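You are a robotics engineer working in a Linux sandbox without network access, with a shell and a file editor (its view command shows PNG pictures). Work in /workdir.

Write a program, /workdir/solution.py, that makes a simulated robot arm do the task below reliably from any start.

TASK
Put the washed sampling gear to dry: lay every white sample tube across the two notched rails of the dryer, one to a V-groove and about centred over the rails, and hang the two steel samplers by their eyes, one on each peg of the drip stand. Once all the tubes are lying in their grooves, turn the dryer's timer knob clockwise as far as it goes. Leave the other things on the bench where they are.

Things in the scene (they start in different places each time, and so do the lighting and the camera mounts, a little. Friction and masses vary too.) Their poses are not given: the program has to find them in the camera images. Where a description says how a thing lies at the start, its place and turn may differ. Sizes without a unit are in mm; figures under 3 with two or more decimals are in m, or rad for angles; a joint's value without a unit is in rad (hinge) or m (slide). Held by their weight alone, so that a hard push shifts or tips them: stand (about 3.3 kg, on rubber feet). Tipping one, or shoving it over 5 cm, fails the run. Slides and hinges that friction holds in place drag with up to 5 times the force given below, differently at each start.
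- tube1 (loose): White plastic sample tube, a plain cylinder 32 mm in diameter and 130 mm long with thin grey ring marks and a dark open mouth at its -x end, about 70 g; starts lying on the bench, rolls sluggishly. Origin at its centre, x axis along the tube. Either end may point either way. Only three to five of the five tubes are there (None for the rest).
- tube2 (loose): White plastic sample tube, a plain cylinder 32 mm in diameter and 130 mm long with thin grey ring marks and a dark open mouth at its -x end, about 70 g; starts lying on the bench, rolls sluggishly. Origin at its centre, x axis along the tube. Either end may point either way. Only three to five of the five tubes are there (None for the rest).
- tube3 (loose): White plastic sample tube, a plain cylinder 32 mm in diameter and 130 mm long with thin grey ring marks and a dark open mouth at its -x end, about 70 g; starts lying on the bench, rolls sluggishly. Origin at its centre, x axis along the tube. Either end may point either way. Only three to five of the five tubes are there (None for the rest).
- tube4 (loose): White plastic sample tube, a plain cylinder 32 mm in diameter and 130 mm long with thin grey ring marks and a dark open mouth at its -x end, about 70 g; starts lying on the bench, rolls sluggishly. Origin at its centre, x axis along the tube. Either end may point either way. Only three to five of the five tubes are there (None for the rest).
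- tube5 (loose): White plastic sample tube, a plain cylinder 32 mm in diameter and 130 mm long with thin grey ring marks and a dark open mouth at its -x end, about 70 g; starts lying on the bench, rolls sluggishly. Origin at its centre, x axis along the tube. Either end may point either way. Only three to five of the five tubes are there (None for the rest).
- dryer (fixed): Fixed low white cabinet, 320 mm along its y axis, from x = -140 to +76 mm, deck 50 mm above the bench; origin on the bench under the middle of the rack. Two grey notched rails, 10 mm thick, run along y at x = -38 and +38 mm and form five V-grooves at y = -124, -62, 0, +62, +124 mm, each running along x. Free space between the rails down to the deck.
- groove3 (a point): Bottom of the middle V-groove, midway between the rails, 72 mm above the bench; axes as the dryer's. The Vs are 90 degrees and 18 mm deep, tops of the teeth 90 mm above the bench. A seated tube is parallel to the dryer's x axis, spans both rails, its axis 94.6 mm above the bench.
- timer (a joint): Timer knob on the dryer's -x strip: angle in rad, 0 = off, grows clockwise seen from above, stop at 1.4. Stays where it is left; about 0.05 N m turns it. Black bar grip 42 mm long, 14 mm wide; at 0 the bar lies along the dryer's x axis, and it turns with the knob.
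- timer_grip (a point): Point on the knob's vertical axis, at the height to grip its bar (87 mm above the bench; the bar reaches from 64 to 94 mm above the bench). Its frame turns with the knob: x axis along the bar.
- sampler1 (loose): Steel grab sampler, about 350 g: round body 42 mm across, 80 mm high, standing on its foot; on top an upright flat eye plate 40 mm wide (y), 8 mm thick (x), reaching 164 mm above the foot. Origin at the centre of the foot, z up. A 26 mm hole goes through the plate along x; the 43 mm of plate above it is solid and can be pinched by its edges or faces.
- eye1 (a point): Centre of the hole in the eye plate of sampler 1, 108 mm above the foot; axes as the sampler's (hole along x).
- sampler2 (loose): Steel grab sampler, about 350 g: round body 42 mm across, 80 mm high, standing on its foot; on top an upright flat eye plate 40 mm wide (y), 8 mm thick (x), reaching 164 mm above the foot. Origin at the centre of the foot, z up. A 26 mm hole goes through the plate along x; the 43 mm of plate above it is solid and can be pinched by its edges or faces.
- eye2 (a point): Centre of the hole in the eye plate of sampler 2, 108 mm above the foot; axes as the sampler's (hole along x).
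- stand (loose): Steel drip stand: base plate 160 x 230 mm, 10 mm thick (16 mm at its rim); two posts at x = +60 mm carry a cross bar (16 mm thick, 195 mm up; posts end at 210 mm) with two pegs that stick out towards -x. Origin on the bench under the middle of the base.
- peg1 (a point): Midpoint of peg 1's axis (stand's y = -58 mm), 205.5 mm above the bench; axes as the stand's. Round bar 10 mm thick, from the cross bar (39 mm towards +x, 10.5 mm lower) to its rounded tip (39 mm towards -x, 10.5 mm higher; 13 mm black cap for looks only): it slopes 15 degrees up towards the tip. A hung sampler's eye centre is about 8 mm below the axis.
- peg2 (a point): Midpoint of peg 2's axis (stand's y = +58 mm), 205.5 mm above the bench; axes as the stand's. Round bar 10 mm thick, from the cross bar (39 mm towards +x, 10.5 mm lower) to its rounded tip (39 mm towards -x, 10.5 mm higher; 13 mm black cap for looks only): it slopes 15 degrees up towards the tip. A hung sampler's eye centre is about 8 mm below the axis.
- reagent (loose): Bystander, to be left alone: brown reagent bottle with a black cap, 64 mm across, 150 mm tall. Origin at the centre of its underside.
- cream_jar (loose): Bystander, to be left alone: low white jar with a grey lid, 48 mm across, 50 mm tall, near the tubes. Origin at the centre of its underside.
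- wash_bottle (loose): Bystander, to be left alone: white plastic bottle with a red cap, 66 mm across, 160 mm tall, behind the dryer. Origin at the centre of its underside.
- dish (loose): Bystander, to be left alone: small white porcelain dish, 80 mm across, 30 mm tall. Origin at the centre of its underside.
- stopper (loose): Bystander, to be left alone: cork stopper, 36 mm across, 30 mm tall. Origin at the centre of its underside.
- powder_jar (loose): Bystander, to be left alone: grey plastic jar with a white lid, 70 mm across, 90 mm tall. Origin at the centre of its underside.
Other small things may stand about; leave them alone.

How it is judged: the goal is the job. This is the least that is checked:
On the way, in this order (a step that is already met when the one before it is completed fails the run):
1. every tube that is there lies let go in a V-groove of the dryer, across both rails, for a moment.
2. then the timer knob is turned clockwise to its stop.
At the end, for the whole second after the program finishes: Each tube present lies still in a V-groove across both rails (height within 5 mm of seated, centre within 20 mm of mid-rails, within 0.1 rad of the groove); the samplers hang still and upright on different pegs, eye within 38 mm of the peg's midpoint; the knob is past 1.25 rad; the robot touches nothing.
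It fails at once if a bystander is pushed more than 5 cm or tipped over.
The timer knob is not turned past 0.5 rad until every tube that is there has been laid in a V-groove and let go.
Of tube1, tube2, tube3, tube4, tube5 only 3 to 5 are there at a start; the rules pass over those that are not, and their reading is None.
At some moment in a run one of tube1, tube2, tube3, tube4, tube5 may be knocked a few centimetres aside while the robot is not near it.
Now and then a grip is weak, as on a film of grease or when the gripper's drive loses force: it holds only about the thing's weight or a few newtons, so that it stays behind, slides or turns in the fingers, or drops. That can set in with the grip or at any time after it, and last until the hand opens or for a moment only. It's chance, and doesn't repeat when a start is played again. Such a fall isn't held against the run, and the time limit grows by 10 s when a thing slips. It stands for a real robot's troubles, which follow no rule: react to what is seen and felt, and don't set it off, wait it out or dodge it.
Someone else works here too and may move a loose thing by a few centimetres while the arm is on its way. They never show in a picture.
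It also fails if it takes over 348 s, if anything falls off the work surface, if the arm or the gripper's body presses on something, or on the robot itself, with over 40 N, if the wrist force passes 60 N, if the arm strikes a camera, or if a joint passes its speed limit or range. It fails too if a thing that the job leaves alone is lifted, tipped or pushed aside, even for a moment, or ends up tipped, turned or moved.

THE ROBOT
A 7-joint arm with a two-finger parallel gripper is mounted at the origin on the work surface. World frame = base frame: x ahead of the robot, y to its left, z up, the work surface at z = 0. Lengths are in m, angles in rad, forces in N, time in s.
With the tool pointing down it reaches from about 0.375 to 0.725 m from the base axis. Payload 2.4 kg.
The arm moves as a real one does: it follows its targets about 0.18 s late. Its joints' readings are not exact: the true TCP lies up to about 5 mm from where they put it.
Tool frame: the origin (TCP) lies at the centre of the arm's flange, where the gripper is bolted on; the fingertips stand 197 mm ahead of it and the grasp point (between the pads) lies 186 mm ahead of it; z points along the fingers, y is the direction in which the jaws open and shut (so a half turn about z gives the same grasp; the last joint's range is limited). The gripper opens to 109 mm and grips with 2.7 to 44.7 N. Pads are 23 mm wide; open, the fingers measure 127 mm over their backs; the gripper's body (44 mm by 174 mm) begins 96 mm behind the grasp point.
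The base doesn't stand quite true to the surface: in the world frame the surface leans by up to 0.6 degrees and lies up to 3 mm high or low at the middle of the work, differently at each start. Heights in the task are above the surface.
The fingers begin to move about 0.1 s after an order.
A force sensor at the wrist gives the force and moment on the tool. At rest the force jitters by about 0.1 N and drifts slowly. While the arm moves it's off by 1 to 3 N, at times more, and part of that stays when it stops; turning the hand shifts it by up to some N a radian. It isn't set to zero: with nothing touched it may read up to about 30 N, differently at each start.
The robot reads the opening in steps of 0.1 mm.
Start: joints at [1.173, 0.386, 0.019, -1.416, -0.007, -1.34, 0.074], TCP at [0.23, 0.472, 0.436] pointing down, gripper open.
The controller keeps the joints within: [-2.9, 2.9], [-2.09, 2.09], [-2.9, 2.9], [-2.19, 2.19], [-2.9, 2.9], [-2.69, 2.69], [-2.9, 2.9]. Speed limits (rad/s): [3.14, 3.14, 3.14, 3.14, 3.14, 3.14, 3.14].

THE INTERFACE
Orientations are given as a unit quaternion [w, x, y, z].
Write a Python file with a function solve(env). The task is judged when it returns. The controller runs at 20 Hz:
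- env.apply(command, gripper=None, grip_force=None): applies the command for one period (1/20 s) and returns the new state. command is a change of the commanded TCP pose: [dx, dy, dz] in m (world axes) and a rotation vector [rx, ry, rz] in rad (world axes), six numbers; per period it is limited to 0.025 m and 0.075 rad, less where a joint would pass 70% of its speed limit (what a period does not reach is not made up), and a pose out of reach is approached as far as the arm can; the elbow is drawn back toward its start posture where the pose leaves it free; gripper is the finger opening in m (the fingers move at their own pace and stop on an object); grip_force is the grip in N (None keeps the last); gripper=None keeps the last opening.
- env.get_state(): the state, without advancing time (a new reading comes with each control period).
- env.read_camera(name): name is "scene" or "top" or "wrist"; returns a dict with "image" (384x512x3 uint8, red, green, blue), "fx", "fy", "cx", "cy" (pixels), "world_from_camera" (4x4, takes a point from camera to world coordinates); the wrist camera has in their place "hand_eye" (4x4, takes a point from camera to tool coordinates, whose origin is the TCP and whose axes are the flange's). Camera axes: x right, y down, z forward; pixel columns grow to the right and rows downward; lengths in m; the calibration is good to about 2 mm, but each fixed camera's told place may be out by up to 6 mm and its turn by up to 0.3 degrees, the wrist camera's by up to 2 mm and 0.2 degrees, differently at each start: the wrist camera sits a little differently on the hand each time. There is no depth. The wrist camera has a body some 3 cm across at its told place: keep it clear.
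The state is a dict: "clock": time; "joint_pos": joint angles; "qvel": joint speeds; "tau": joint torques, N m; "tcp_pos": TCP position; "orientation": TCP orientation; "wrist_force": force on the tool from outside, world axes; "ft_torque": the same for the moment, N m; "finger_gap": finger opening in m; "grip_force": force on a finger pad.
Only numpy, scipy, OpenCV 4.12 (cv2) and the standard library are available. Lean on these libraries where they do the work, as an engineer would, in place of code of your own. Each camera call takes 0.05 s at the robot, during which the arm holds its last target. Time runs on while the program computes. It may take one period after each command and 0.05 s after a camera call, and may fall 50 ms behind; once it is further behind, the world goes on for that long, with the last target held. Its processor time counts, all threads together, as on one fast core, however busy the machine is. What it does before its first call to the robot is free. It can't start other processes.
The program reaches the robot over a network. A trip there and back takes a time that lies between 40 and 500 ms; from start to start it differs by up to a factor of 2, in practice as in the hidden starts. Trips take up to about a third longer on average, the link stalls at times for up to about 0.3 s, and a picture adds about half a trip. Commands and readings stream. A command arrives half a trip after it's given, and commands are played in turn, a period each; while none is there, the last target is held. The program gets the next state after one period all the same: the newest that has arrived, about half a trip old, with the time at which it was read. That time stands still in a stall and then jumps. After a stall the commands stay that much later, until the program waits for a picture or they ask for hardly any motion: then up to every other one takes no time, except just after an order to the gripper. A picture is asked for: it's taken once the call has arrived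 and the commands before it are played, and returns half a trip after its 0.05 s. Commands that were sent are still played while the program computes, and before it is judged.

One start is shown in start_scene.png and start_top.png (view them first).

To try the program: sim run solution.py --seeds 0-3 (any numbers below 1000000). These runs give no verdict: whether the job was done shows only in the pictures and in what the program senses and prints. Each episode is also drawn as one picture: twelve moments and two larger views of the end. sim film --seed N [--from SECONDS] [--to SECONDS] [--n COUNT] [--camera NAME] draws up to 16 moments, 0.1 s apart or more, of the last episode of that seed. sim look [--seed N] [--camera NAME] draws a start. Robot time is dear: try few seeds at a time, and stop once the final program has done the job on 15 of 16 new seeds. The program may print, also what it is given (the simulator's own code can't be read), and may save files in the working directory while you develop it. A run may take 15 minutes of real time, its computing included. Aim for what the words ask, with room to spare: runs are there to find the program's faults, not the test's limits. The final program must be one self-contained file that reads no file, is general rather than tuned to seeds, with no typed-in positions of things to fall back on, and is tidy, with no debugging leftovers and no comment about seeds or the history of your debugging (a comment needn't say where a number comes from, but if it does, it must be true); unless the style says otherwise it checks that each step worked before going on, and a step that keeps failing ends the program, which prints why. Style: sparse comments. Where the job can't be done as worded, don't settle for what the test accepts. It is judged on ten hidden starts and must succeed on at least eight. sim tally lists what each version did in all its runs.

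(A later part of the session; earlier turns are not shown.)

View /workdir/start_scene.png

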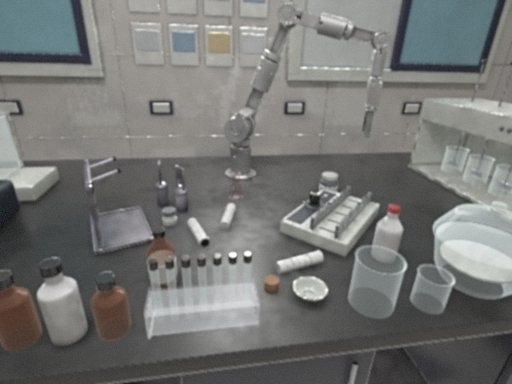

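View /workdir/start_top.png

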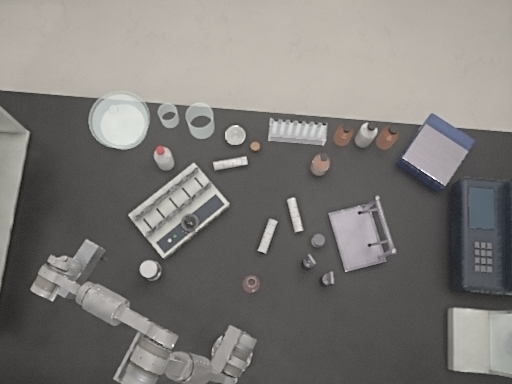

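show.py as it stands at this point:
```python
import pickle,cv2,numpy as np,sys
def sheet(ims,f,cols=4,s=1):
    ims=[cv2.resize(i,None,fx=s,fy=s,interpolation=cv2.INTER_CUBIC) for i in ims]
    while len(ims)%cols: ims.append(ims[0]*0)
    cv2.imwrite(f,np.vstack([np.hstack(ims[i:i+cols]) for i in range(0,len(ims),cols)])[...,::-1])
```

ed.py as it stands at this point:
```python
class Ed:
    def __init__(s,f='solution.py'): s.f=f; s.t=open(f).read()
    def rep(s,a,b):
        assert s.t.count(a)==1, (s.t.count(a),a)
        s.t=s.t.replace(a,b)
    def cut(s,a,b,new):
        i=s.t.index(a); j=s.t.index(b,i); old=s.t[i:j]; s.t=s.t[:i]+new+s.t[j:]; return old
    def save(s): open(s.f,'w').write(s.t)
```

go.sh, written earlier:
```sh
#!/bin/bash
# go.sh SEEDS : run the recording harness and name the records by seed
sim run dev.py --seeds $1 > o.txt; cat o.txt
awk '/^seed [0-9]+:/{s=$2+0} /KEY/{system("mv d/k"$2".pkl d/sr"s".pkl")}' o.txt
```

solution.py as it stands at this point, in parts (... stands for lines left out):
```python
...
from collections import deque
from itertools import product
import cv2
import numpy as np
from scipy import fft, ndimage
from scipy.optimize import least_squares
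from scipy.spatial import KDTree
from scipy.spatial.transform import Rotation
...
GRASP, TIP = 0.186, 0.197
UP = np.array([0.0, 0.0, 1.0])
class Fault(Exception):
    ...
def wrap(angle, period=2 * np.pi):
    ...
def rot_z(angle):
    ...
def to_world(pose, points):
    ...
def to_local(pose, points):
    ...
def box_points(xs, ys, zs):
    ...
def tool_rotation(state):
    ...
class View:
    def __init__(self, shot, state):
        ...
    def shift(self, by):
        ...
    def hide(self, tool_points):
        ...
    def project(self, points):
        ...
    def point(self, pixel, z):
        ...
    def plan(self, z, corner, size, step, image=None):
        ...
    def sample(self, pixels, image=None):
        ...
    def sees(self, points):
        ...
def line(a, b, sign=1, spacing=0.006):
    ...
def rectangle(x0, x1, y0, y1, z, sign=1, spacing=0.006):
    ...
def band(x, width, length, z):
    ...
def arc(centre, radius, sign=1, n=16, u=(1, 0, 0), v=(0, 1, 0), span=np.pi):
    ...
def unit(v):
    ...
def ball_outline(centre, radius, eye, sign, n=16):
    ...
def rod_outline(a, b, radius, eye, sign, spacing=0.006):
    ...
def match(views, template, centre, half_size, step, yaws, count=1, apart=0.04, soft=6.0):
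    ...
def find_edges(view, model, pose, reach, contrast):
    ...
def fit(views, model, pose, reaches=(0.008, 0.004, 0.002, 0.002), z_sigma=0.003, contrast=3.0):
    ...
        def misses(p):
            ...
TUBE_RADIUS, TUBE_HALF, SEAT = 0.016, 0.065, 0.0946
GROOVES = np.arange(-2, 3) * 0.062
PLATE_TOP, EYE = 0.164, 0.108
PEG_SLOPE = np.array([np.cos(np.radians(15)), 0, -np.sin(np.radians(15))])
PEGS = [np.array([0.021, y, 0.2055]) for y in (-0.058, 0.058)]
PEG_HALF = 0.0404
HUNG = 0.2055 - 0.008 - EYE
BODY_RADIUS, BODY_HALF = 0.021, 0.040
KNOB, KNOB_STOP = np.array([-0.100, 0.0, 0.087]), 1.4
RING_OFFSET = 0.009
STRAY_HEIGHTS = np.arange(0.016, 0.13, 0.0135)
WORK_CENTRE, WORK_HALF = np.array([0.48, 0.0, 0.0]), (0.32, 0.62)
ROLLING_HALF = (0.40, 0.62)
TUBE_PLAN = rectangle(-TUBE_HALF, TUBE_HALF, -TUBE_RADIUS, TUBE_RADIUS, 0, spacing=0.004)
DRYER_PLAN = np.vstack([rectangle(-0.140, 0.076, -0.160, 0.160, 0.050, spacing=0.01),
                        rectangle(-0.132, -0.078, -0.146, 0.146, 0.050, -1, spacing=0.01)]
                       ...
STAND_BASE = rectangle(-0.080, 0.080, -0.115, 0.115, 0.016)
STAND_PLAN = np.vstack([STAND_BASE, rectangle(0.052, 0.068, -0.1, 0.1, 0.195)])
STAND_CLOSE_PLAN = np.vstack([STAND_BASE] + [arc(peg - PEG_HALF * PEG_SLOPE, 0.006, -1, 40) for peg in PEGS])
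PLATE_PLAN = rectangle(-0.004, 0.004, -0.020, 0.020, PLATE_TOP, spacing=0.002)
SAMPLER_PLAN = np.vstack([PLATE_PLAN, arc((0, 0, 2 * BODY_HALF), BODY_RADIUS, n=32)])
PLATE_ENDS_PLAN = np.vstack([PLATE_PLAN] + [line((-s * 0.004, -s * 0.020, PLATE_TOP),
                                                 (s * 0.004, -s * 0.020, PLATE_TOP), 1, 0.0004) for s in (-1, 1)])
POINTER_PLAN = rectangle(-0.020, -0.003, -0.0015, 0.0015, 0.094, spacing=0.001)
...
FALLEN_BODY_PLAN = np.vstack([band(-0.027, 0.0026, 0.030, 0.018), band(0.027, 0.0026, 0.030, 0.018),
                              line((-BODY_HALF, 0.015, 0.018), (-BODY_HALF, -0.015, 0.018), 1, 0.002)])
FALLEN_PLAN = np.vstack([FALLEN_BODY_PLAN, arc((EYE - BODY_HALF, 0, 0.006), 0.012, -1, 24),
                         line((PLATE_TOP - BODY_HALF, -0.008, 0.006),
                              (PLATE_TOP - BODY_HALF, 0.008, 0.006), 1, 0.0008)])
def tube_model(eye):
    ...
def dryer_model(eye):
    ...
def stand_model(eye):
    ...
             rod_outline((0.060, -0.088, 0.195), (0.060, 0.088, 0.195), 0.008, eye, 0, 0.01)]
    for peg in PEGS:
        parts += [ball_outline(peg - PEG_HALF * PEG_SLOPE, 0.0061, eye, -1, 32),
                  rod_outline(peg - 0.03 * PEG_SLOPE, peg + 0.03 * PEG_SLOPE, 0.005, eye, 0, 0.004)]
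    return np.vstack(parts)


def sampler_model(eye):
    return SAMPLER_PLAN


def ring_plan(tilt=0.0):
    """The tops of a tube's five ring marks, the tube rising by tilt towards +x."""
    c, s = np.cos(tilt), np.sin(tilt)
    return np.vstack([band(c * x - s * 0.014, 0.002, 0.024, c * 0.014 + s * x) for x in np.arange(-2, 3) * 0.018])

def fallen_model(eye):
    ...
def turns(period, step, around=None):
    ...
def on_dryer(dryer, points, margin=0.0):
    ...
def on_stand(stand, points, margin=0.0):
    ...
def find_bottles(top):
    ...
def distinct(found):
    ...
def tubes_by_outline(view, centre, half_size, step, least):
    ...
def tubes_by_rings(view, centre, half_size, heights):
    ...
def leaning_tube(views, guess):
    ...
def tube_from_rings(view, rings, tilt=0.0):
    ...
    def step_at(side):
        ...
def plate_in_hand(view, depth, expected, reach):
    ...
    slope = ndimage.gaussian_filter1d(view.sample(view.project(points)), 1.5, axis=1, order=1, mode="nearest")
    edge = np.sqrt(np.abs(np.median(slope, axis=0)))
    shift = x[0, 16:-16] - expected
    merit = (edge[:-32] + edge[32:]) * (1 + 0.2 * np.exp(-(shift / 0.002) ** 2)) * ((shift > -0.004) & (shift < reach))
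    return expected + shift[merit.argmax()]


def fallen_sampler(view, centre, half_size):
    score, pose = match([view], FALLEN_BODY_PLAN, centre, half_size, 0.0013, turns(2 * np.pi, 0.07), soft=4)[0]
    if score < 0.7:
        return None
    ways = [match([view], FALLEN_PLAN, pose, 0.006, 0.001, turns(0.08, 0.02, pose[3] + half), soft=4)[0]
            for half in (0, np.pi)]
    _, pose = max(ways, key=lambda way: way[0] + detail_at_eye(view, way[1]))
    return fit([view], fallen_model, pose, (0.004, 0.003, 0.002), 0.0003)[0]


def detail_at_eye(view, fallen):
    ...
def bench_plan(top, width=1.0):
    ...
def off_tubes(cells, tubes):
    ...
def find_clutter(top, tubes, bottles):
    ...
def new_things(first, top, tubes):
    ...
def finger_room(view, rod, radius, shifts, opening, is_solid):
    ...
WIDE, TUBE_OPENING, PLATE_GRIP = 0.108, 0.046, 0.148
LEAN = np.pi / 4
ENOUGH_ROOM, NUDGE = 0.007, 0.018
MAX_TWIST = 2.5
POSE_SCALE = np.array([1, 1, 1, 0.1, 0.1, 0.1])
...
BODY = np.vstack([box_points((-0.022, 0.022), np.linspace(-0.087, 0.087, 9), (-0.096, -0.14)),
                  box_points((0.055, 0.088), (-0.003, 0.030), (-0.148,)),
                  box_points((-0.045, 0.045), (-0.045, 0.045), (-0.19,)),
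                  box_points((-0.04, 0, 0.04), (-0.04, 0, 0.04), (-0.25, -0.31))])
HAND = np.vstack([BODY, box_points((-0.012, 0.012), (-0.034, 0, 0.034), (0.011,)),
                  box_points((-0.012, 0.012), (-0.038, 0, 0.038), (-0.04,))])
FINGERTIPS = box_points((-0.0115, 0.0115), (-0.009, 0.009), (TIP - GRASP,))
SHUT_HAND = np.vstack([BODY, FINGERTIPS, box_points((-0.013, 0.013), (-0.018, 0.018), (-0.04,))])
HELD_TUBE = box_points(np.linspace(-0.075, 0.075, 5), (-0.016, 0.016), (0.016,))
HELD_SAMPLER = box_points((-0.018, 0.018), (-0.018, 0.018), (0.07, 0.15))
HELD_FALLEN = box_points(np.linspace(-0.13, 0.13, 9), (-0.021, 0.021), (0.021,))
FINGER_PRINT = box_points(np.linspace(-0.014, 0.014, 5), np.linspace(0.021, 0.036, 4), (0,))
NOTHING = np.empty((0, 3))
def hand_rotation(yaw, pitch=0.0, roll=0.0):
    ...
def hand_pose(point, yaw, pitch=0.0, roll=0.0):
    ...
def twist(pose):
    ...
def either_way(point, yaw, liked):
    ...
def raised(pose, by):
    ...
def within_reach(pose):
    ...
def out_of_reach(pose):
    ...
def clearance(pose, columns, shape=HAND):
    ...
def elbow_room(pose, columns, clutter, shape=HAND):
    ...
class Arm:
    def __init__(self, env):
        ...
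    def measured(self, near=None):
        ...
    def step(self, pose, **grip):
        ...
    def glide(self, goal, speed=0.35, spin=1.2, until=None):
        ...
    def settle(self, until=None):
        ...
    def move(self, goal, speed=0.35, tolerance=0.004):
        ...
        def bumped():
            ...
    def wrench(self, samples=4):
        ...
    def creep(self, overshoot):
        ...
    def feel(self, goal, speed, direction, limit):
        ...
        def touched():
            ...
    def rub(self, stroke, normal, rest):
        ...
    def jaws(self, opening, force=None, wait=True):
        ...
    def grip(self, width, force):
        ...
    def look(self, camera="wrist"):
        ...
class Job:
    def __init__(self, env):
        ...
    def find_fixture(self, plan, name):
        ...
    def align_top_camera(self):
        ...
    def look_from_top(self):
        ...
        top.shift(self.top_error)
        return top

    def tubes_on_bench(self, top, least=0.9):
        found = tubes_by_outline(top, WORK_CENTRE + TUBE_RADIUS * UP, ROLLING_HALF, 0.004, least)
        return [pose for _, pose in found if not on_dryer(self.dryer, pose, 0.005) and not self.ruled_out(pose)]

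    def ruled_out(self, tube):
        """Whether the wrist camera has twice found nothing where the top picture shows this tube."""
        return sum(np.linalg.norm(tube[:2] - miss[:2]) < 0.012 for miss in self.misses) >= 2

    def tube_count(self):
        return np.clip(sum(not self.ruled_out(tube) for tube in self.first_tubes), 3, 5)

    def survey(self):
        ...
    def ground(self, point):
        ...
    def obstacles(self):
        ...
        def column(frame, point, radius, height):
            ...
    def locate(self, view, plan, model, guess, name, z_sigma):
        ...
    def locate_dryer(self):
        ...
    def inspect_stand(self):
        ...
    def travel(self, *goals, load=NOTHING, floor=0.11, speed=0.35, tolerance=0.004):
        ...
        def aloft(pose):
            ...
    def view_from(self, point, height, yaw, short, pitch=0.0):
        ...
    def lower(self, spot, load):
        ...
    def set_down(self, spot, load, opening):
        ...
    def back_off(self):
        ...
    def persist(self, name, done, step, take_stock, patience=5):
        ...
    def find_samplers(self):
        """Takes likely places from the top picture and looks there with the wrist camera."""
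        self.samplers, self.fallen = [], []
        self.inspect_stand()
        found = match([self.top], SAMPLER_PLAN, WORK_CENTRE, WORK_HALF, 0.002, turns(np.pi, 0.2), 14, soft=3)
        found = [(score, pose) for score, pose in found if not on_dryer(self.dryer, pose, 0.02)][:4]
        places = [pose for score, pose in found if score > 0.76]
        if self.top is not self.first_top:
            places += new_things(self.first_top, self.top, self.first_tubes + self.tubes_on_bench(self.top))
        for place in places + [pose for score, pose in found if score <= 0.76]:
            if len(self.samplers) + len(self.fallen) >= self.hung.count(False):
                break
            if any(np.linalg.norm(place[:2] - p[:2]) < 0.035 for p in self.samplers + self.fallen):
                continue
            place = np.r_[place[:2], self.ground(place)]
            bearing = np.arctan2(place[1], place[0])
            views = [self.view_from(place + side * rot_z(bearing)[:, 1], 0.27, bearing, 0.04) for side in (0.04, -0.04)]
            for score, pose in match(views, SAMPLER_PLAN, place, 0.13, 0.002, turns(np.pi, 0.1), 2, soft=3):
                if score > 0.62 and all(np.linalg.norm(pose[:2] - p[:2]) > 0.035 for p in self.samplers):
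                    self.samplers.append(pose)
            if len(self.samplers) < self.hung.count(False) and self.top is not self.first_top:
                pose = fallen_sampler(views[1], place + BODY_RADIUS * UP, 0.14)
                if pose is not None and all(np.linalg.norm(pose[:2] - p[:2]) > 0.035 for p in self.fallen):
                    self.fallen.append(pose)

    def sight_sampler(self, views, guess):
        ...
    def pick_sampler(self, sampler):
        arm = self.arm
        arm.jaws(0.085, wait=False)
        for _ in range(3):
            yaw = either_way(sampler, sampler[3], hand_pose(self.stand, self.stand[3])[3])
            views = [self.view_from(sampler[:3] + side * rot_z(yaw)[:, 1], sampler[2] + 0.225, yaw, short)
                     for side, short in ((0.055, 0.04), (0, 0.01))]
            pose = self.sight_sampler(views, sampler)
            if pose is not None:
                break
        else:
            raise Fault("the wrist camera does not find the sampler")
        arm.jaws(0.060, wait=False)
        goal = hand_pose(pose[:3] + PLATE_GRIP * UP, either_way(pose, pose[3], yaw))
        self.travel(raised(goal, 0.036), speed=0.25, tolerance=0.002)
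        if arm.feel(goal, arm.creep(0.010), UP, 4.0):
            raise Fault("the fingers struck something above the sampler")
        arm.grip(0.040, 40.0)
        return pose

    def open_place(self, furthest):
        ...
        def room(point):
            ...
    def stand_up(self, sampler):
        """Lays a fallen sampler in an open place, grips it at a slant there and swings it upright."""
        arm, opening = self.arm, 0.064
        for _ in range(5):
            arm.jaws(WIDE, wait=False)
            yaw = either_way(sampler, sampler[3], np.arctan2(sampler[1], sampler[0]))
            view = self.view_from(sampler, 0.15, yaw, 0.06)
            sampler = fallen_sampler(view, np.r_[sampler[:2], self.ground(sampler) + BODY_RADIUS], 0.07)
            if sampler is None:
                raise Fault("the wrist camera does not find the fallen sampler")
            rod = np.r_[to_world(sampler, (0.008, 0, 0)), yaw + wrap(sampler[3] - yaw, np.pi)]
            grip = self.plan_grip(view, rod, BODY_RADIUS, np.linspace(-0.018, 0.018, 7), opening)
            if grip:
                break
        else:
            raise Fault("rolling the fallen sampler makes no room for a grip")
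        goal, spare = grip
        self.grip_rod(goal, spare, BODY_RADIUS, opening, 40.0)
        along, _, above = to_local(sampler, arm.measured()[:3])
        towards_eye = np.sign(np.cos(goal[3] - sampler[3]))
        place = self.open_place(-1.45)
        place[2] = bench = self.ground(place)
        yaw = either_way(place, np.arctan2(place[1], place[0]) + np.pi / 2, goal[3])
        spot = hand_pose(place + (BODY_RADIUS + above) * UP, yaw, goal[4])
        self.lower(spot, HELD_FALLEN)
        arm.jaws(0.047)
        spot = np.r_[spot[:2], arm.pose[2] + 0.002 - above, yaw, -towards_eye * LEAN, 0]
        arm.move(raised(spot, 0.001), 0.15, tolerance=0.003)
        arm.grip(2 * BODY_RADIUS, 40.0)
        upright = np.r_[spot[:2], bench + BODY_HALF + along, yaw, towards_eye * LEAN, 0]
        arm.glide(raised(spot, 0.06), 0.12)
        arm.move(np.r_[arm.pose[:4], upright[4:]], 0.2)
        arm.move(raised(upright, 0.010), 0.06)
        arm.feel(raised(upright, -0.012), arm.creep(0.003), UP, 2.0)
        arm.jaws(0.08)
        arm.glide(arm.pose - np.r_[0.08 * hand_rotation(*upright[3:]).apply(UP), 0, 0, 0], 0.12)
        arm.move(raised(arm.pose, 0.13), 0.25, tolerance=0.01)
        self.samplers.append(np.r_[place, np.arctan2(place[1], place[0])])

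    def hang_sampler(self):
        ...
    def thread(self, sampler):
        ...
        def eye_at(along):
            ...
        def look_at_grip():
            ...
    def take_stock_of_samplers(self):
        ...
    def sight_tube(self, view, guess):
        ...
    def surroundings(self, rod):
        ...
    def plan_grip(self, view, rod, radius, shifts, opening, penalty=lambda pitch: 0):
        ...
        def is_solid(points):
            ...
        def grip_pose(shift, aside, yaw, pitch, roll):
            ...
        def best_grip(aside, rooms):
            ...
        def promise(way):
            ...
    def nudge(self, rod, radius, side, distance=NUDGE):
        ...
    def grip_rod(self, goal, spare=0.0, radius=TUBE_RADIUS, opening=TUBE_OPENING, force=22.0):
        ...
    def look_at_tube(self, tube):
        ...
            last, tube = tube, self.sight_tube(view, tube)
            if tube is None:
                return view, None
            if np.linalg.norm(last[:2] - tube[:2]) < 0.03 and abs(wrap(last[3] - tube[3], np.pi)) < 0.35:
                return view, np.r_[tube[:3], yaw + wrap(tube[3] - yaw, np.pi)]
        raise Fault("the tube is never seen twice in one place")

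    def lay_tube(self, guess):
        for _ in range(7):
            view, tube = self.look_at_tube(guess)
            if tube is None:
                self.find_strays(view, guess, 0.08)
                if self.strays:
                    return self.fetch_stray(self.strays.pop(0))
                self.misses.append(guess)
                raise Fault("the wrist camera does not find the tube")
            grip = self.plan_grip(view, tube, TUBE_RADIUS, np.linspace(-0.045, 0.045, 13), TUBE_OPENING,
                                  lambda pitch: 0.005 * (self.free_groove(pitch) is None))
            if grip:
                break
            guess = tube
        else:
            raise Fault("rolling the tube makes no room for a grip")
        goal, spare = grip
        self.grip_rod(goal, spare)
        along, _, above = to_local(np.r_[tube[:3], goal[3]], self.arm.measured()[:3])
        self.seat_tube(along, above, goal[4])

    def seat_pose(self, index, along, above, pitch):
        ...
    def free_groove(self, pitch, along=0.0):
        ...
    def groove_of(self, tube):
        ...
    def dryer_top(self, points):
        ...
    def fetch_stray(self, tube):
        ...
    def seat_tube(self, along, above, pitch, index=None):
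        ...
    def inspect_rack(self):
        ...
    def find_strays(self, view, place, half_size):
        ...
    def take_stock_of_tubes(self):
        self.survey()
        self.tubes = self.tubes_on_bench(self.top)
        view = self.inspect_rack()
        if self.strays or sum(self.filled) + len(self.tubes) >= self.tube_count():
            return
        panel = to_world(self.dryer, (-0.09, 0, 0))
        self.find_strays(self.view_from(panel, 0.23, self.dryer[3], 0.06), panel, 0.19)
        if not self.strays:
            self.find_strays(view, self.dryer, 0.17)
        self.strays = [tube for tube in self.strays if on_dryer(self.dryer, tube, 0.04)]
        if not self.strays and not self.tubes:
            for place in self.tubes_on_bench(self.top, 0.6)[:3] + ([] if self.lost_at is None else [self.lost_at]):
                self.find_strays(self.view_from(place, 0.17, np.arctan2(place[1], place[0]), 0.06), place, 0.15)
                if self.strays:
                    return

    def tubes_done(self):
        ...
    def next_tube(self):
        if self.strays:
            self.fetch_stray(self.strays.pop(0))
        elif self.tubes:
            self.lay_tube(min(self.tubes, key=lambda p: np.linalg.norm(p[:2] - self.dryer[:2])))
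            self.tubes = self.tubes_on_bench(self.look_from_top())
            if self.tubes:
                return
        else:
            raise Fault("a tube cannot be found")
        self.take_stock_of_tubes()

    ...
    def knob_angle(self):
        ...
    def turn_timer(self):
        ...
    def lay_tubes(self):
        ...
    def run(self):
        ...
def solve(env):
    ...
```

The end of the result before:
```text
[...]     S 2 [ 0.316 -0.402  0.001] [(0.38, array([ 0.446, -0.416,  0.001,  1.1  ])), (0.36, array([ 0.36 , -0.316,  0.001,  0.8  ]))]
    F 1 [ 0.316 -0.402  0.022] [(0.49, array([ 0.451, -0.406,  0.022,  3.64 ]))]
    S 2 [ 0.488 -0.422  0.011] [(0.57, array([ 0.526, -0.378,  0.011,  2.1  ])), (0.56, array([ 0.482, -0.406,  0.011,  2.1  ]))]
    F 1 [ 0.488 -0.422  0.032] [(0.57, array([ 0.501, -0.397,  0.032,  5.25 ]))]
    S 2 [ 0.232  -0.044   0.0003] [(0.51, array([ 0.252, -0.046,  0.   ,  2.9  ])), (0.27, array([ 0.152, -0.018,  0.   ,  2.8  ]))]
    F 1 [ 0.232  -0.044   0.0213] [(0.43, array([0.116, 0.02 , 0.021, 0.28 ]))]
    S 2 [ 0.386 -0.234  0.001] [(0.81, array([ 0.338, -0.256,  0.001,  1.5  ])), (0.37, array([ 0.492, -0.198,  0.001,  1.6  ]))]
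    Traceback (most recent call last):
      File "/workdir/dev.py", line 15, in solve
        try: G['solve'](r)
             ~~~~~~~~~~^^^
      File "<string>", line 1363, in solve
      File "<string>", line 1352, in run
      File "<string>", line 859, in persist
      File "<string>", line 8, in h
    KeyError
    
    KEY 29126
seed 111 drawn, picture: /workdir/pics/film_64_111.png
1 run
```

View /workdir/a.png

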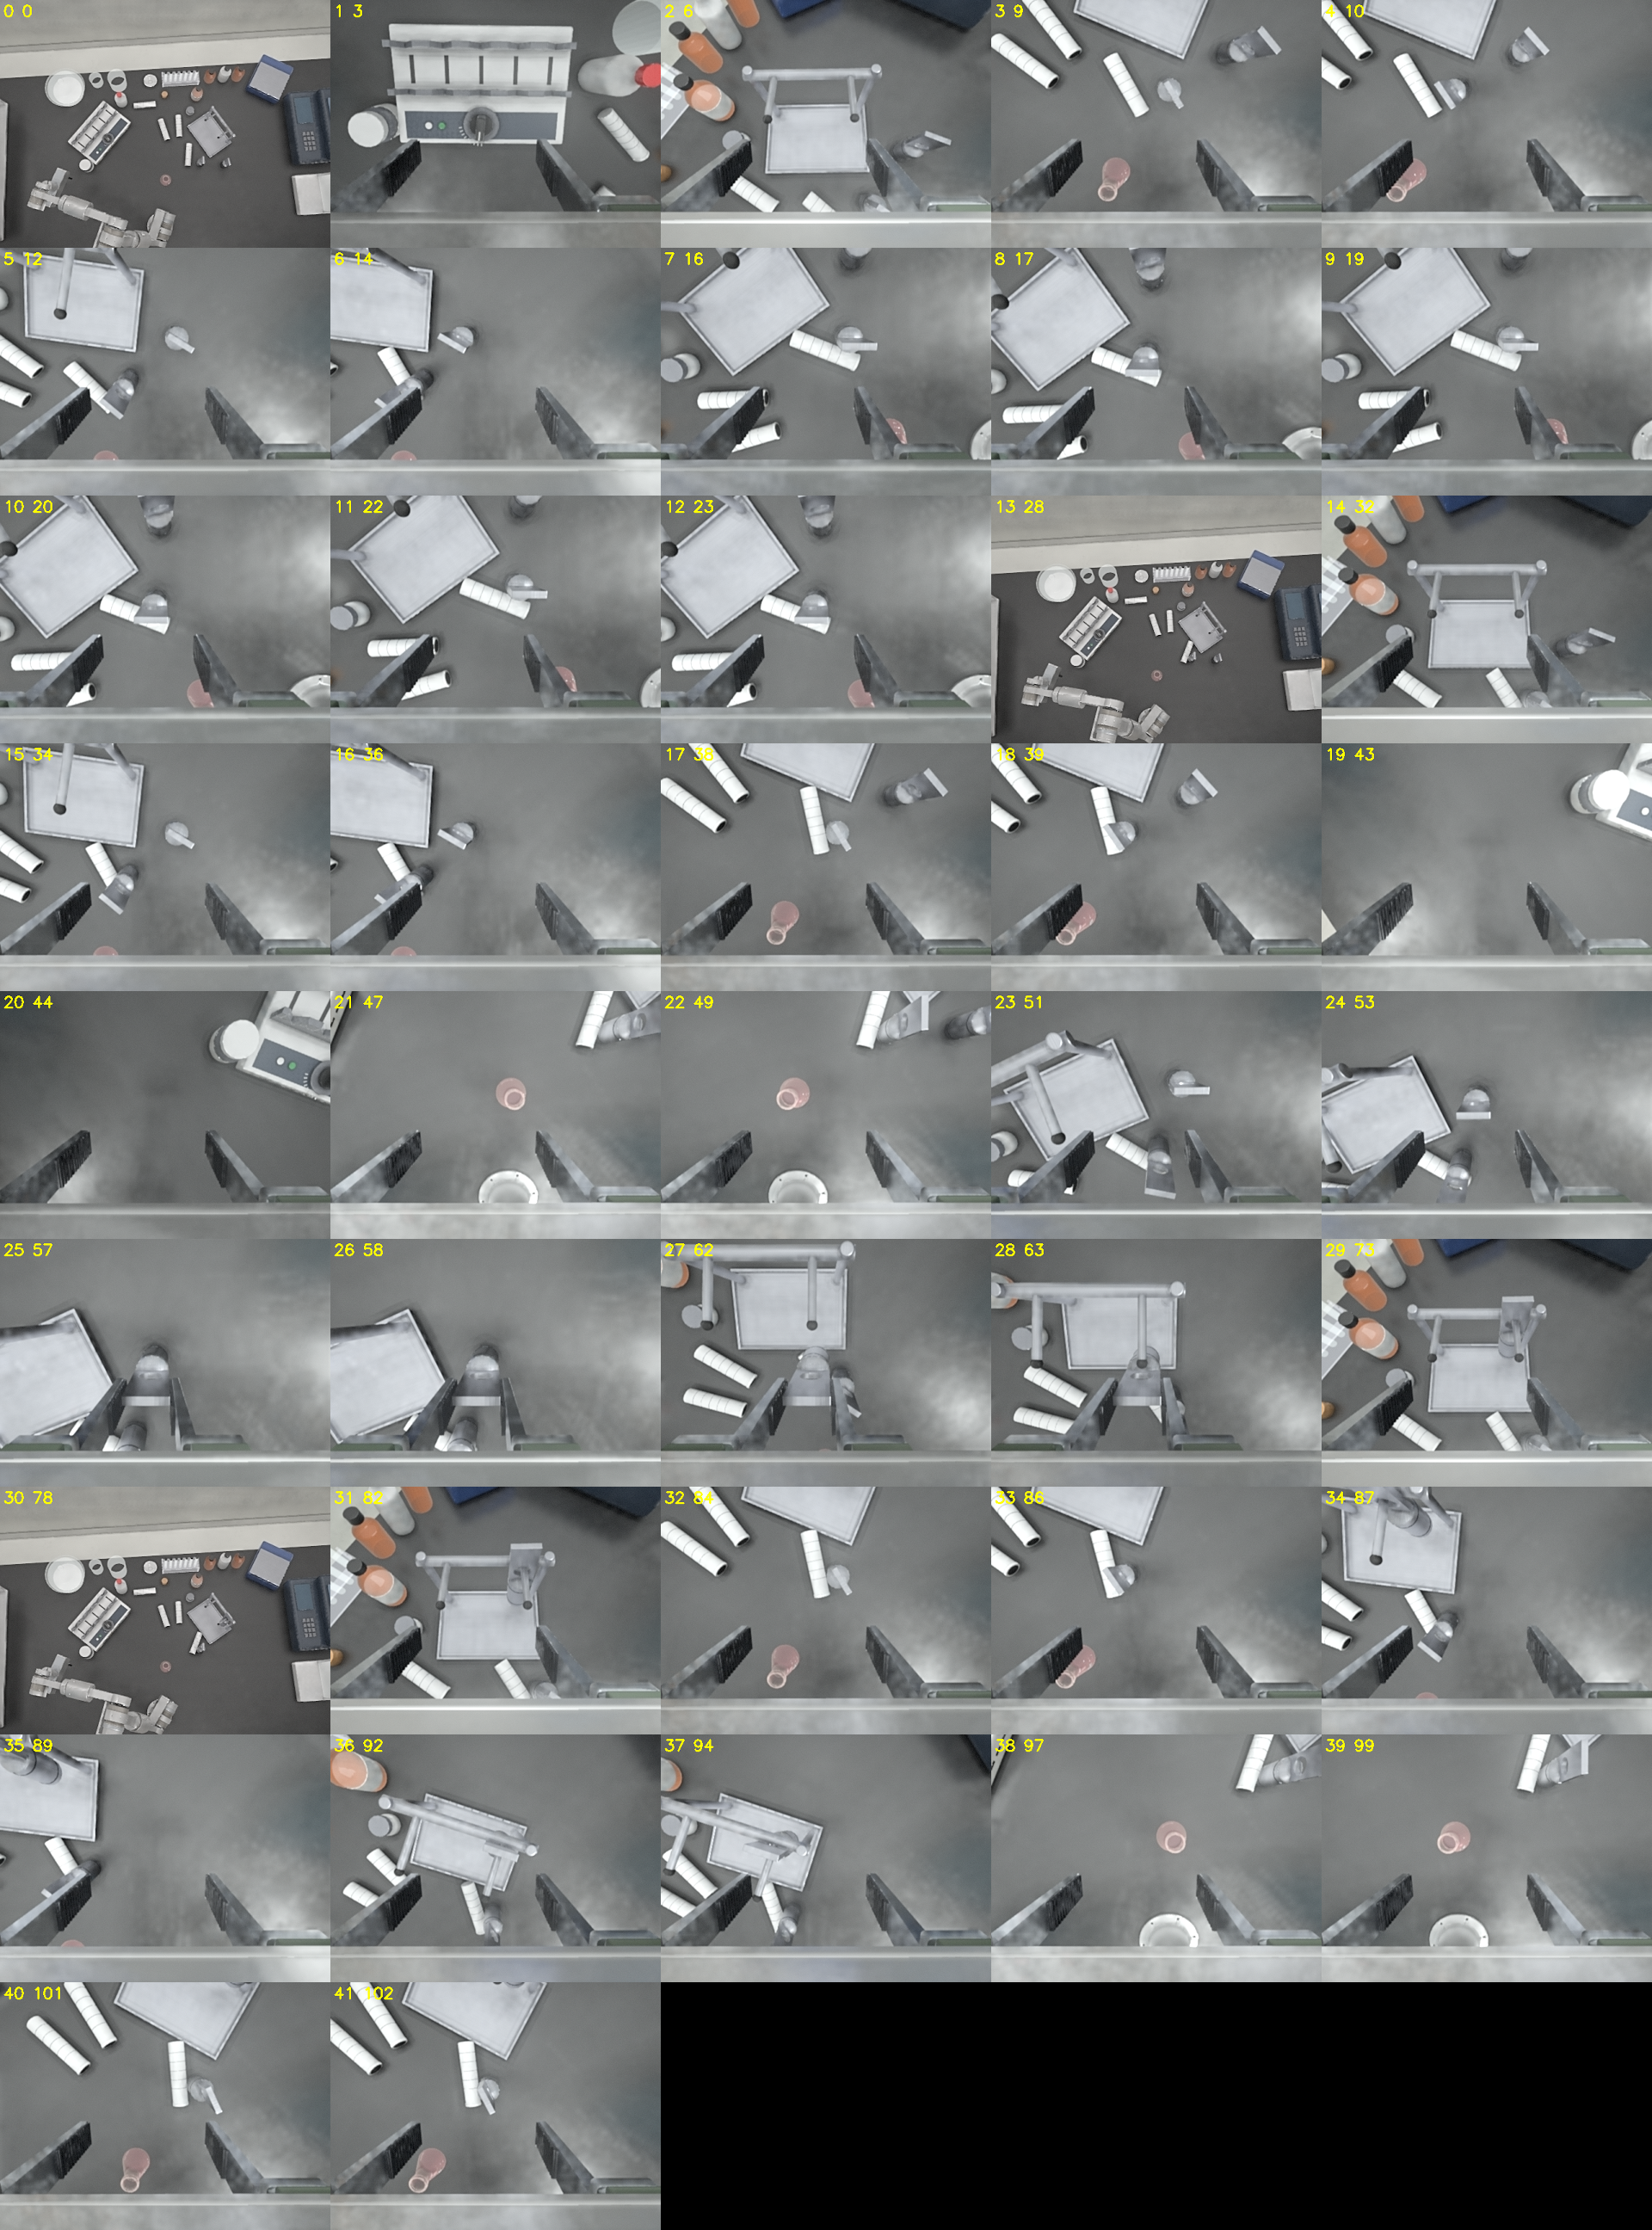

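```bash
cd /workdir && cat > c9.py <<'E'
from show import *
from solution import *
np.set_printoptions(suppress=True,precision=4,linewidth=200)
def get(s): return [View(sh,st) for n,sh,st in pickle.load(open(f'd/sr{s}.pkl','rb'))[0]]
U=SAMPLER_PLAN*(1,1,1,1,1,1,0)
def ev(vs,z):
    c=vs[0].point((256,150),z); c[2]=z
    for sc,p in match(vs,SAMPLER_PLAN,c,.13,.002,turns(np.pi,.1),2,soft=3):
        a,ga=fit(vs,sampler_model,p,(.003,.002,.0015),.0003); b,gb=fit(vs,lambda e:U,p,(.003,.002,.0015),.0003)
        if sc>.4 or gb>.55: print('   %.2f'%sc,a[[0,1,3]],'%.2f'%ga,'|',b[[0,1,3]],'%.2f'%gb)
V=get(111)
for i in (3,5,7,9,11,15,17,19,21,23,32,34,36,38,40): print(i); ev(V[i:i+2],.001)
for s in (104,105,25,26,21):
    V=get(s); z=pickle.load(open('d/case%d.pkl'%(s==104),'rb'))['stand'][2] if s>100 else 0
    for i in (3,5,7): 
        if V[i].tool is not None and V[i+1].tool is not None: print(s,i); ev(V[i:i+2],z)
E
python3 c9.py
```

```text
3
   0.84 [ 0.3389 -0.2551  1.4824] 0.86 | [ 0.3389 -0.2551  1.4825] 0.88
5
   0.90 [ 0.3222 -0.3934  1.7084] 0.91 | [ 0.3222 -0.3934  1.7084] 0.92
   0.39 [ 0.3404 -0.256   1.4714] 0.69 | [ 0.3404 -0.256   1.4747] 0.88
7
   0.53 [ 0.3391 -0.2568  1.4858] 0.66 | [ 0.3392 -0.2567  1.4821] 0.83
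9
   0.54 [ 0.3391 -0.2567  1.4868] 0.69 | [ 0.3392 -0.2567  1.4868] 0.88
11
   0.52 [ 0.3391 -0.2567  1.4869] 0.67 | [ 0.3392 -0.2567  1.4846] 0.87
15
   0.89 [ 0.3223 -0.3936  1.7096] 0.91 | [ 0.3223 -0.3936  1.7096] 0.93
   0.40 [ 0.3405 -0.2565  1.482 ] 0.78 | [ 0.3405 -0.2566  1.4817] 0.87
17
   0.54 [ 0.3384 -0.2559  1.4862] 0.73 | [ 0.3386 -0.256   1.4852] 0.89
19
21
   0.49 [ 0.252  -0.0451  2.8924] 0.29 | [ 0.252  -0.0452  2.8952] 0.33
23
   0.87 [ 0.3221 -0.3939  1.714 ] 0.89 | [ 0.3221 -0.3939  1.714 ] 0.91
   0.48 [ 0.337  -0.2567  1.5012] 0.58 | [ 0.3372 -0.2566  1.499 ] 0.58
32
   0.52 [ 0.339  -0.2561  1.491 ] 0.69 | [ 0.3392 -0.2561  1.4885] 0.88
34
   0.37 [ 0.3405 -0.2564  1.4793] 0.75 | [ 0.3403 -0.2564  1.4796] 0.83
36
   0.56 [ 0.5263 -0.3761  2.1056] 0.47 | [ 0.5263 -0.3761  2.1056] 0.53
   0.54 [ 0.4813 -0.4031  2.1154] 0.35 | [ 0.4816 -0.403   2.1143] 0.38
38
   0.51 [ 0.2525 -0.0452  2.8437] 0.28 | [ 0.2523 -0.0453  2.8502] 0.34
40
   0.80 [ 0.3386 -0.2555  1.4796] 0.88 | [ 0.3387 -0.2556  1.4806] 0.93
104 3
   0.88 [ 0.336  -0.2535  0.9084] 0.86 | [ 0.336  -0.2535  0.9084] 0.88
104 5
   0.85 [ 0.3513 -0.4123  2.9164] 0.88 | [ 0.3513 -0.4123  2.9164] 0.88
   0.41 [ 0.3375 -0.2529  0.8969] 0.93 | [ 0.3375 -0.2529  0.8969] 0.96
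105 3
   0.89 [ 0.2967 -0.3461  2.0834] 0.88 | [ 0.2967 -0.3461  2.0835] 0.89
105 5
   0.89 [ 0.3892 -0.1609  0.4868] 0.88 | [ 0.3892 -0.1609  0.4868] 0.90
   0.49 [ 0.4121 -0.0884  1.2003] 0.28 | [ 0.4124 -0.0883  1.144 ] 0.34
105 7
   0.81 [ 0.3878 -0.1608  0.4929] 0.87 | [ 0.3879 -0.1609  0.4931] 0.89
25 3
   0.86 [ 0.4075 -0.1537  1.9692] 0.88 | [ 0.4075 -0.1537  1.9693] 0.91
   0.50 [ 0.4715 -0.1102  1.0915] 0.22 | [ 0.4718 -0.111   1.0381] 0.31
25 5
   0.85 [ 0.3423 -0.3739  1.9475] 0.88 | [ 0.3424 -0.3739  1.9489] 0.91
25 7
   0.84 [ 0.4091 -0.155   1.9654] 0.86 | [ 0.4091 -0.155   1.9654] 0.88
   0.49 [ 0.4726 -0.1139  0.4917] 0.44 | [ 0.4728 -0.1143  0.4947] 0.47
26 3
   0.86 [ 0.3408 -0.2915  1.8338] 0.83 | [ 0.3408 -0.2916  1.8285] 0.86
   0.84 [ 0.3196 -0.3804  1.8209] 0.75 | [ 0.3197 -0.3805  1.8063] 0.76
26 5
   0.88 [ 0.3206 -0.3806  1.8192] 0.84 | [ 0.3206 -0.3806  1.8191] 0.86
   0.83 [ 0.342  -0.2923  1.8503] 0.83 | [ 0.342  -0.2923  1.8503] 0.85
26 7
   0.93 [ 0.3206 -0.3809  1.824 ] 0.83 | [ 0.3206 -0.3809  1.824 ] 0.83
   0.48 [ 0.3424 -0.2887  1.9064] 0.22 | [ 0.3425 -0.2886  1.8998] 0.22
21 3
   0.90 [ 0.3793 -0.2167  2.2027] 0.86 | [ 0.3793 -0.2167  2.2027] 0.86
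   0.42 [ 0.5169 -0.2443  1.5635] 0.71 | [ 0.5167 -0.2444  1.5588] 0.74
21 5
   0.86 [ 0.5187 -0.2425  1.5827] 0.89 | [ 0.5187 -0.2425  1.5828] 0.89
   0.47 [ 0.5773 -0.2056  2.8882] 0.31 | [ 0.5775 -0.2084  2.8755] 0.28
21 7
   0.83 [ 0.38   -0.2161  2.2046] 0.88 | [ 0.3799 -0.2161  2.2047] 0.90
   0.72 [ 0.5186 -0.2436  1.564 ] 0.87 | [ 0.518  -0.2437  1.5642] 0.86
```

```bash
cd /workdir && cp solution.py d/v8.py && cat > /tmp/e8.py <<'E'
import sys
sys.path.insert(0,'/workdir')
from ed import Ed
e=Ed()
e.rep('''def sampler_model(eye):
    return SAMPLER_PLAN
''','''def sampler_model(eye):
    """Edges of either sense, as a white tube may lie behind the steel."""
    return SAMPLER_PLAN * (1, 1, 1, 1, 1, 1, 0)
''')
e.rep("def fallen_sampler(view",'''def upright_samplers(views, centre, half_size, step):
    found = []
    for score, pose in match(views, SAMPLER_PLAN, centre, half_size, step, turns(np.pi, 0.09), 3, soft=3):
        pose, agreement = fit(views, sampler_model, pose, (0.003, 0.002, 0.0015), z_sigma=0.0003)
        if score > 0.65 or score > 0.3 and agreement > 0.7:
            found.append(pose)
    return found


def apart_from(pose, others, distance=0.035):
    return all(np.linalg.norm(pose[:2] - other[:2]) > distance for other in others)


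def fallen_sampler(view''')
e.rep("            if any(np.linalg.norm(place[:2] - p[:2]) < 0.035 for p in self.samplers + self.fallen):","            if not apart_from(place, self.samplers + self.fallen):")
e.cut("            for score, pose in match(views, SAMPLER_PLAN, place","        arm.jaws(0.060, wait=False)\n        goal",'''            for pose in upright_samplers(views, place, 0.13, 0.002):
                if apart_from(pose, self.samplers):
                    self.samplers.append(pose)
            if len(self.samplers) < self.hung.count(False) and self.top is not self.first_top:
                pose = fallen_sampler(views[1], place + BODY_RADIUS * UP, 0.14)
                if pose is not None and apart_from(pose, self.fallen) and not self.ruled_out(pose):
                    self.fallen.append(pose)

    def pick_sampler(self, sampler):
        arm = self.arm
        arm.jaws(0.085, wait=False)
        centre = np.r_[sampler[:2], self.ground(sampler)]
        yaw = either_way(sampler, sampler[3], hand_pose(self.stand, self.stand[3])[3])
        for viewpoints in (((0.055, 0.04), (0, 0.01)), ((-0.055, 0.04), (0, 0.06)), ((0.03, 0.09), (-0.03, 0.06))):
            views = [self.view_from(centre + side * rot_z(yaw)[:, 1], centre[2] + 0.225, yaw, short)
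                     for side, short in viewpoints]
            seen = [p for p in upright_samplers(views, centre, 0.07, 0.0015) if apart_from(p, self.samplers, 0.03)]
            if seen:
                break
        else:
            raise Fault("the wrist camera does not find the sampler")
        pose = seen[0]
''')
e.rep('''            sampler = fallen_sampler(view, np.r_[sampler[:2], self.ground(sampler) + BODY_RADIUS], 0.07)
            if sampler is None:
''','''            guess = np.r_[sampler[:2], self.ground(sampler) + BODY_RADIUS]
            sampler = fallen_sampler(view, guess, 0.07)
            if sampler is None:
                self.misses.append(guess)
''')
e.rep('''    def ruled_out(self, tube):
        """Whether the wrist camera has twice found nothing where the top picture shows this tube."""
        return sum(np.linalg.norm(tube[:2] - miss[:2])''','''    def ruled_out(self, place):
        """Whether a close look has twice found nothing at this place."""
        return sum(np.linalg.norm(place[:2] - miss[:2])''')
e.rep('''                if self.strays:
                    return self.fetch_stray(self.strays.pop(0))
                self.misses.append(guess)
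                raise Fault("the wrist camera does not find the tube")
''','''                if not self.strays:
                    self.misses.append(guess)
                    raise Fault("the wrist camera does not find the tube")
                tube = min(self.strays, key=lambda stray: np.linalg.norm(stray[:2] - guess[:2]))
                self.strays = []
                if not self.lies_flat(tube):
                    return self.fetch_stray(tube)
''')
e.rep('''    def lay_tube(self, guess):''','''    def lies_flat(self, tube):
        return tube[2] - self.ground(tube) < TUBE_RADIUS + 0.007 and not on_dryer(self.dryer, tube)

    def lay_tube(self, guess):''')
e.rep('''            self.fetch_stray(self.strays.pop(0))
        elif''','''            tube = self.strays.pop(0)
            fetch = self.lay_tube if self.lies_flat(tube) else self.fetch_stray
            fetch(tube)
        elif''')
e.save()
E
python3 /tmp/e8.py; awk 'length>120{print FNR": "$0}' solution.py
cat > hook.py <<'E'
_pg=Job.plan_grip
def pg(self,view,rod,*a):
    g=_pg(self,view,rod,*a)
    print(round(self.arm.state['clock']),'rod',rod,g and (to_local(rod,g[0][:3]),g[0][4:],round(g[1],4))); return g
Job.plan_grip=pg
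_o=tubes_by_outline
def tubes_by_outline(view,c,h,s,least):
    f=_o(view,c,h,s,min(least,.5)); print('  top' if view.tool is None else '  wr',[(round(a,2),p[:2].round(2)) for a,p in f[:5]]); return [x for x in f if x[0]>least]
_seat=Job.seat_tube
def seat(self,along,above,pitch,index=None):
    Job.seat_tube=_seat
    pl=to_world(self.stand,(-0.08-0.016-0.017,0,0)); pl[2]=self.ground(pl)+TUBE_RADIUS
    yaw=either_way(pl,self.stand[3]+np.pi/2,0)
    self.set_down(hand_pose(pl+above*UP,yaw,pitch),HELD_TUBE,0.042)
    for _ in range(2):
        v,t=self.look_at_tube(np.r_[pl,yaw])
        if t is None: break
        print('gap',-0.096-to_local(self.stand,t[:3])[0])
        if -0.096-to_local(self.stand,t[:3])[0]>0.002: self.nudge(t,TUBE_RADIUS,np.sign(to_local(t,self.stand[:3])[1]),min(.018,-0.094-to_local(self.stand,t[:3])[0]))
    raise Fault('placed')
Job.seat_tube=seat
E
./go.sh 111 | cut -c1-250; sim film --seed 111 --from 60 --to 240 --n 16 --camera wrist
```

```text
seed 111: ran (219.89 s, 4.51 s of it while the program computed)
  peaks (forces smoothed over 0.04 s; joint_speed as a share of its limit): {'wrist_N': 15.71, 'joint_speed': 0.59}; upsets: ['tube1 knocked at 12.9 s']
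  printed:
      top [(0.98, array([ 0.55, -0.06])), (0.98, array([0.71, 0.05])), (0.98, array([ 0.57, -0.15])), (0.98, array([ 0.39, -0.19])), (0.87, array([0.48, 0.37]))]
      top [(0.98, array([0.71, 0.05])), (0.87, array([0.48, 0.37])), (0.86, array([0.61, 0.24])), (0.85, array([ 0.58, -0.15])), (0.79, array([0.56, 0.46]))]
      wr [(0.9, array([0.71, 0.05]))]
    64 rod [0.7107 0.0475 0.0141 1.6041] (array([-0.0075, -0.    ,  0.002 ]), array([0., 0.]), 0.007)
      wr [(0.84, array([ 0.38, -0.23]))]
      wr [(0.91, array([ 0.38, -0.23]))]
    gap 0.04736086833975181
      wr [(0.81, array([ 0.37, -0.24]))]
      wr [(0.92, array([ 0.37, -0.24])), (0.5, array([ 0.43, -0.3 ]))]
    gap 0.04512392453162084
    laying the tubes: placed; trying again
      top [(0.98, array([ 0.55, -0.06])), (0.98, array([ 0.57, -0.15])), (0.98, array([ 0.36, -0.26])), (0.87, array([0.48, 0.37])), (0.86, array([0.61, 0.24]))]
      wr [(0.9, array([ 0.57, -0.15])), (0.89, array([ 0.55, -0.06]))]
    127 rod [ 0.5511 -0.0567  0.0158  0.2454] (array([0.   , 0.   , 0.002]), array([0., 0.]), 0.007)
      top [(0.98, array([ 0.57, -0.15])), (0.98, array([ 0.36, -0.26])), (0.86, array([0.61, 0.24])), (0.84, array([0.54, 0.57])), (0.81, array([0.35, 0.38]))]
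      wr [(0.9, array([ 0.57, -0.15])), (0.53, array([ 0.58, -0.26]))]
    144 rod [ 0.5674 -0.1473  0.0167 -0.0242] (array([0.   , 0.   , 0.002]), array([0., 0.]), 0.007)
      top [(0.97, array([ 0.36, -0.26])), (0.86, array([0.61, 0.24])), (0.81, array([0.6 , 0.52])), (0.76, array([0.7 , 0.33])), (0.76, array([0.31, 0.27]))]
      wr [(0.92, array([ 0.36, -0.25])), (0.53, array([ 0.41, -0.36]))]
    163 rod [ 0.3645 -0.2545  0.0167 -0.1252] (array([-0.   ,  0.002,  0.002]), array([0., 0.]), 0.007)
      top [(0.97, array([0.13, 0.39])), (0.88, array([0.5 , 0.45])), (0.86, array([0.61, 0.24])), (0.8, array([0.66, 0.46])), (0.78, array([0.44, 0.3 ]))]
      wr [(0.89, array([0.13, 0.39]))]
    181 rod [0.1327 0.387  0.0103 0.4842] (array([0.   , 0.   , 0.002]), array([0., 0.]), 0.007)
      top [(0.91, array([0.55, 0.41])), (0.89, array([0.5 , 0.45])), (0.8, array([0.4 , 0.23])), (0.79, array([0.7 , 0.41])), (0.73, array([0.28, 0.3 ]))]
      top [(0.94, array([0.55, 0.41])), (0.92, array([0.6 , 0.36])), (0.9, array([0.5 , 0.45])), (0.9, array([0.64, 0.32])), (0.71, array([0.09, 0.34]))]
    Done: 4 tubes in their grooves, both samplers hung, timer at its stop
    KEY 29126
seed 111 drawn, picture: /workdir/pics/film_65_111.png
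1 run
picture: /workdir/pics/part_9_111.png
```

```bash
cd /workdir && sim film --seed 111 --from 70 --to 85 --n 16 --camera top
```

View /workdir/pics/part_10_111.png

```text
picture: /workdir/pics/part_10_111.png
```

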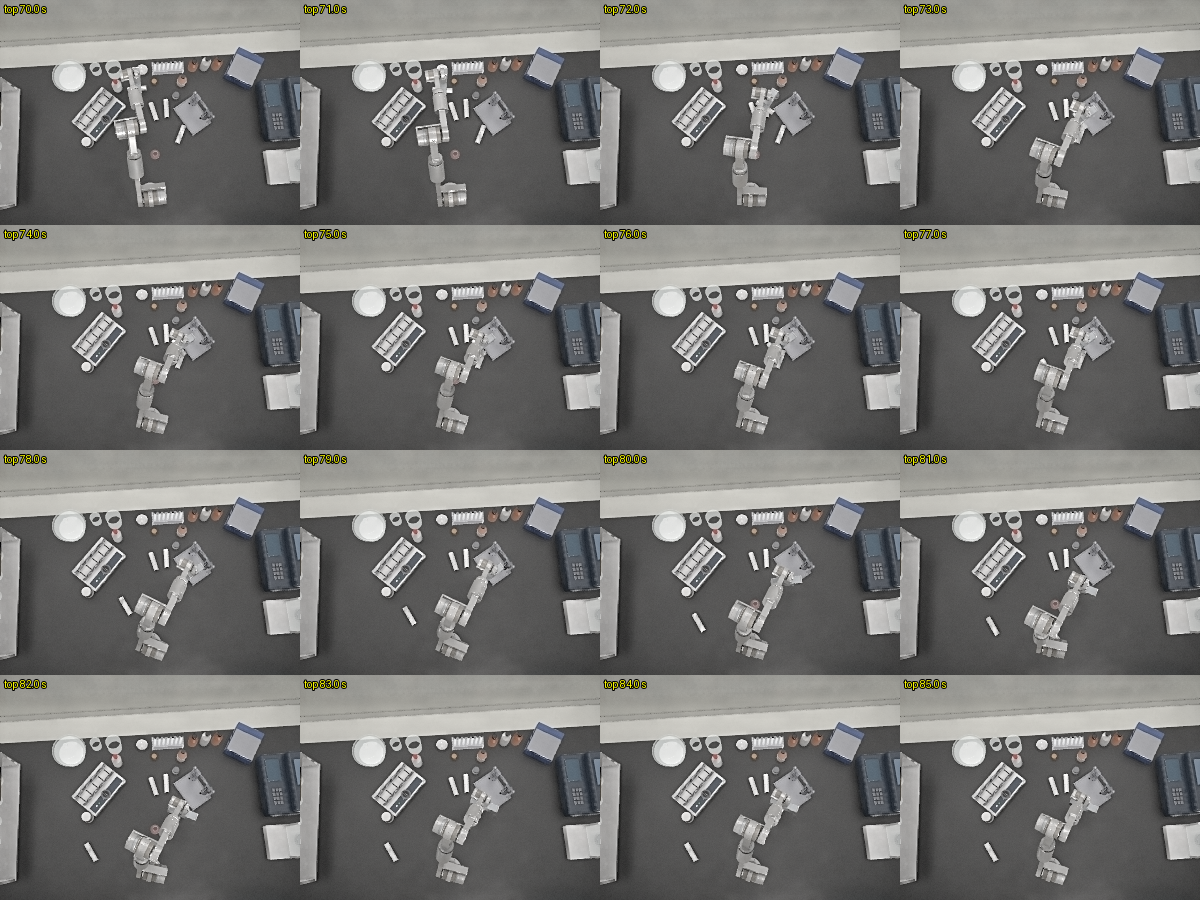

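```bash
cd /workdir && cat > /tmp/e9.py <<'E'
import sys
sys.path.insert(0,'/workdir')
from ed import Ed
e=Ed()
e.rep('''        panel = to_world(self.dryer, (-0.09, 0, 0))
''','''        self.tubes = self.tubes or self.tubes_on_bench(self.look_from_top())
        if sum(self.filled) + len(self.tubes) >= self.tube_count():
            return
        panel = to_world(self.dryer, (-0.09, 0, 0))
''')
e.save()
E
python3 /tmp/e9.py; sed -i 's/    Job.seat_tube=_seat/    if sum(self.filled)<2: return _seat(self,along,above,pitch,index)\n    Job.seat_tube=_seat/' hook.py; ./go.sh 109 | cut -c1-250
```

```text
seed 109: ran (204.62 s, 3.16 s of it while the program computed)
  peaks (forces smoothed over 0.04 s; joint_speed as a share of its limit): {'wrist_N': 13.96, 'joint_speed': 0.45}
  printed:
      top [(0.98, array([ 0.51, -0.16])), (0.97, array([0.64, 0.08])), (0.97, array([ 0.53, -0.02])), (0.86, array([0.51, 0.2 ])), (0.84, array([0.6 , 0.28]))]
      top [(0.97, array([0.64, 0.08])), (0.97, array([ 0.53, -0.02])), (0.85, array([0.51, 0.2 ])), (0.84, array([0.6 , 0.28])), (0.84, array([0.38, 0.34]))]
      wr [(0.89, array([0.64, 0.08])), (0.63, array([0.52, 0.15]))]
    67 rod [0.6408 0.0834 0.0138 1.4375] (array([0.   , 0.   , 0.002]), array([0., 0.]), 0.007)
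      top [(0.98, array([ 0.51, -0.16])), (0.97, array([ 0.53, -0.02])), (0.85, array([0.51, 0.2 ])), (0.84, array([0.6 , 0.28])), (0.73, array([0.39, 0.32]))]
      wr [(0.89, array([ 0.53, -0.02]))]
    85 rod [ 0.5309 -0.0187  0.0159  0.9251] (array([0.   , 0.   , 0.002]), array([0., 0.]), 0.007)
      top [(0.98, array([ 0.51, -0.16])), (0.86, array([0.51, 0.2 ])), (0.83, array([0.6 , 0.28])), (0.77, array([0.48, 0.47])), (0.69, array([0.1 , 0.39]))]
      wr [(0.94, array([ 0.5 , -0.15]))]
    102 rod [ 0.5035 -0.1535  0.0186 -0.4287] (array([0.   , 0.   , 0.002]), array([0., 0.]), 0.007)
      wr [(0.95, array([ 0.44, -0.27]))]
    gap 0.016368979875255152
      wr [(0.92, array([ 0.44, -0.29]))]
    gap 0.00011854145477312172
    laying the tubes: placed; trying again
      top [(0.95, array([ 0.44, -0.29])), (0.88, array([0.41, 0.41])), (0.86, array([0.51, 0.2 ])), (0.84, array([0.46, 0.37])), (0.84, array([0.6 , 0.28]))]
      wr [(0.9, array([ 0.44, -0.29])), (0.51, array([ 0.52, -0.38]))]
    160 rod [ 0.4358 -0.2874  0.0191 -0.0825] None
      wr [(0.95, array([ 0.44, -0.27]))]
    163 rod [ 0.4376 -0.268   0.0191 -0.0837] (array([0.   , 0.   , 0.002]), array([0., 0.]), np.float64(0.004))
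      top [(0.88, array([0.51, 0.2 ])), (0.83, array([0.41, 0.41])), (0.73, array([0.55, 0.43])), (0.68, array([0.15, 0.36])), (0.67, array([0.32, 0.26]))]
      top [(0.89, array([0.46, 0.37])), (0.88, array([0.51, 0.2 ])), (0.88, array([0.41, 0.41])), (0.87, array([0.5 , 0.32])), (0.85, array([0.6 , 0.28]))]
    Done: 3 tubes in their grooves, both samplers hung, timer at its stop
    KEY 84775
seed 109 drawn, picture: /workdir/pics/film_66_109.png
1 run
```

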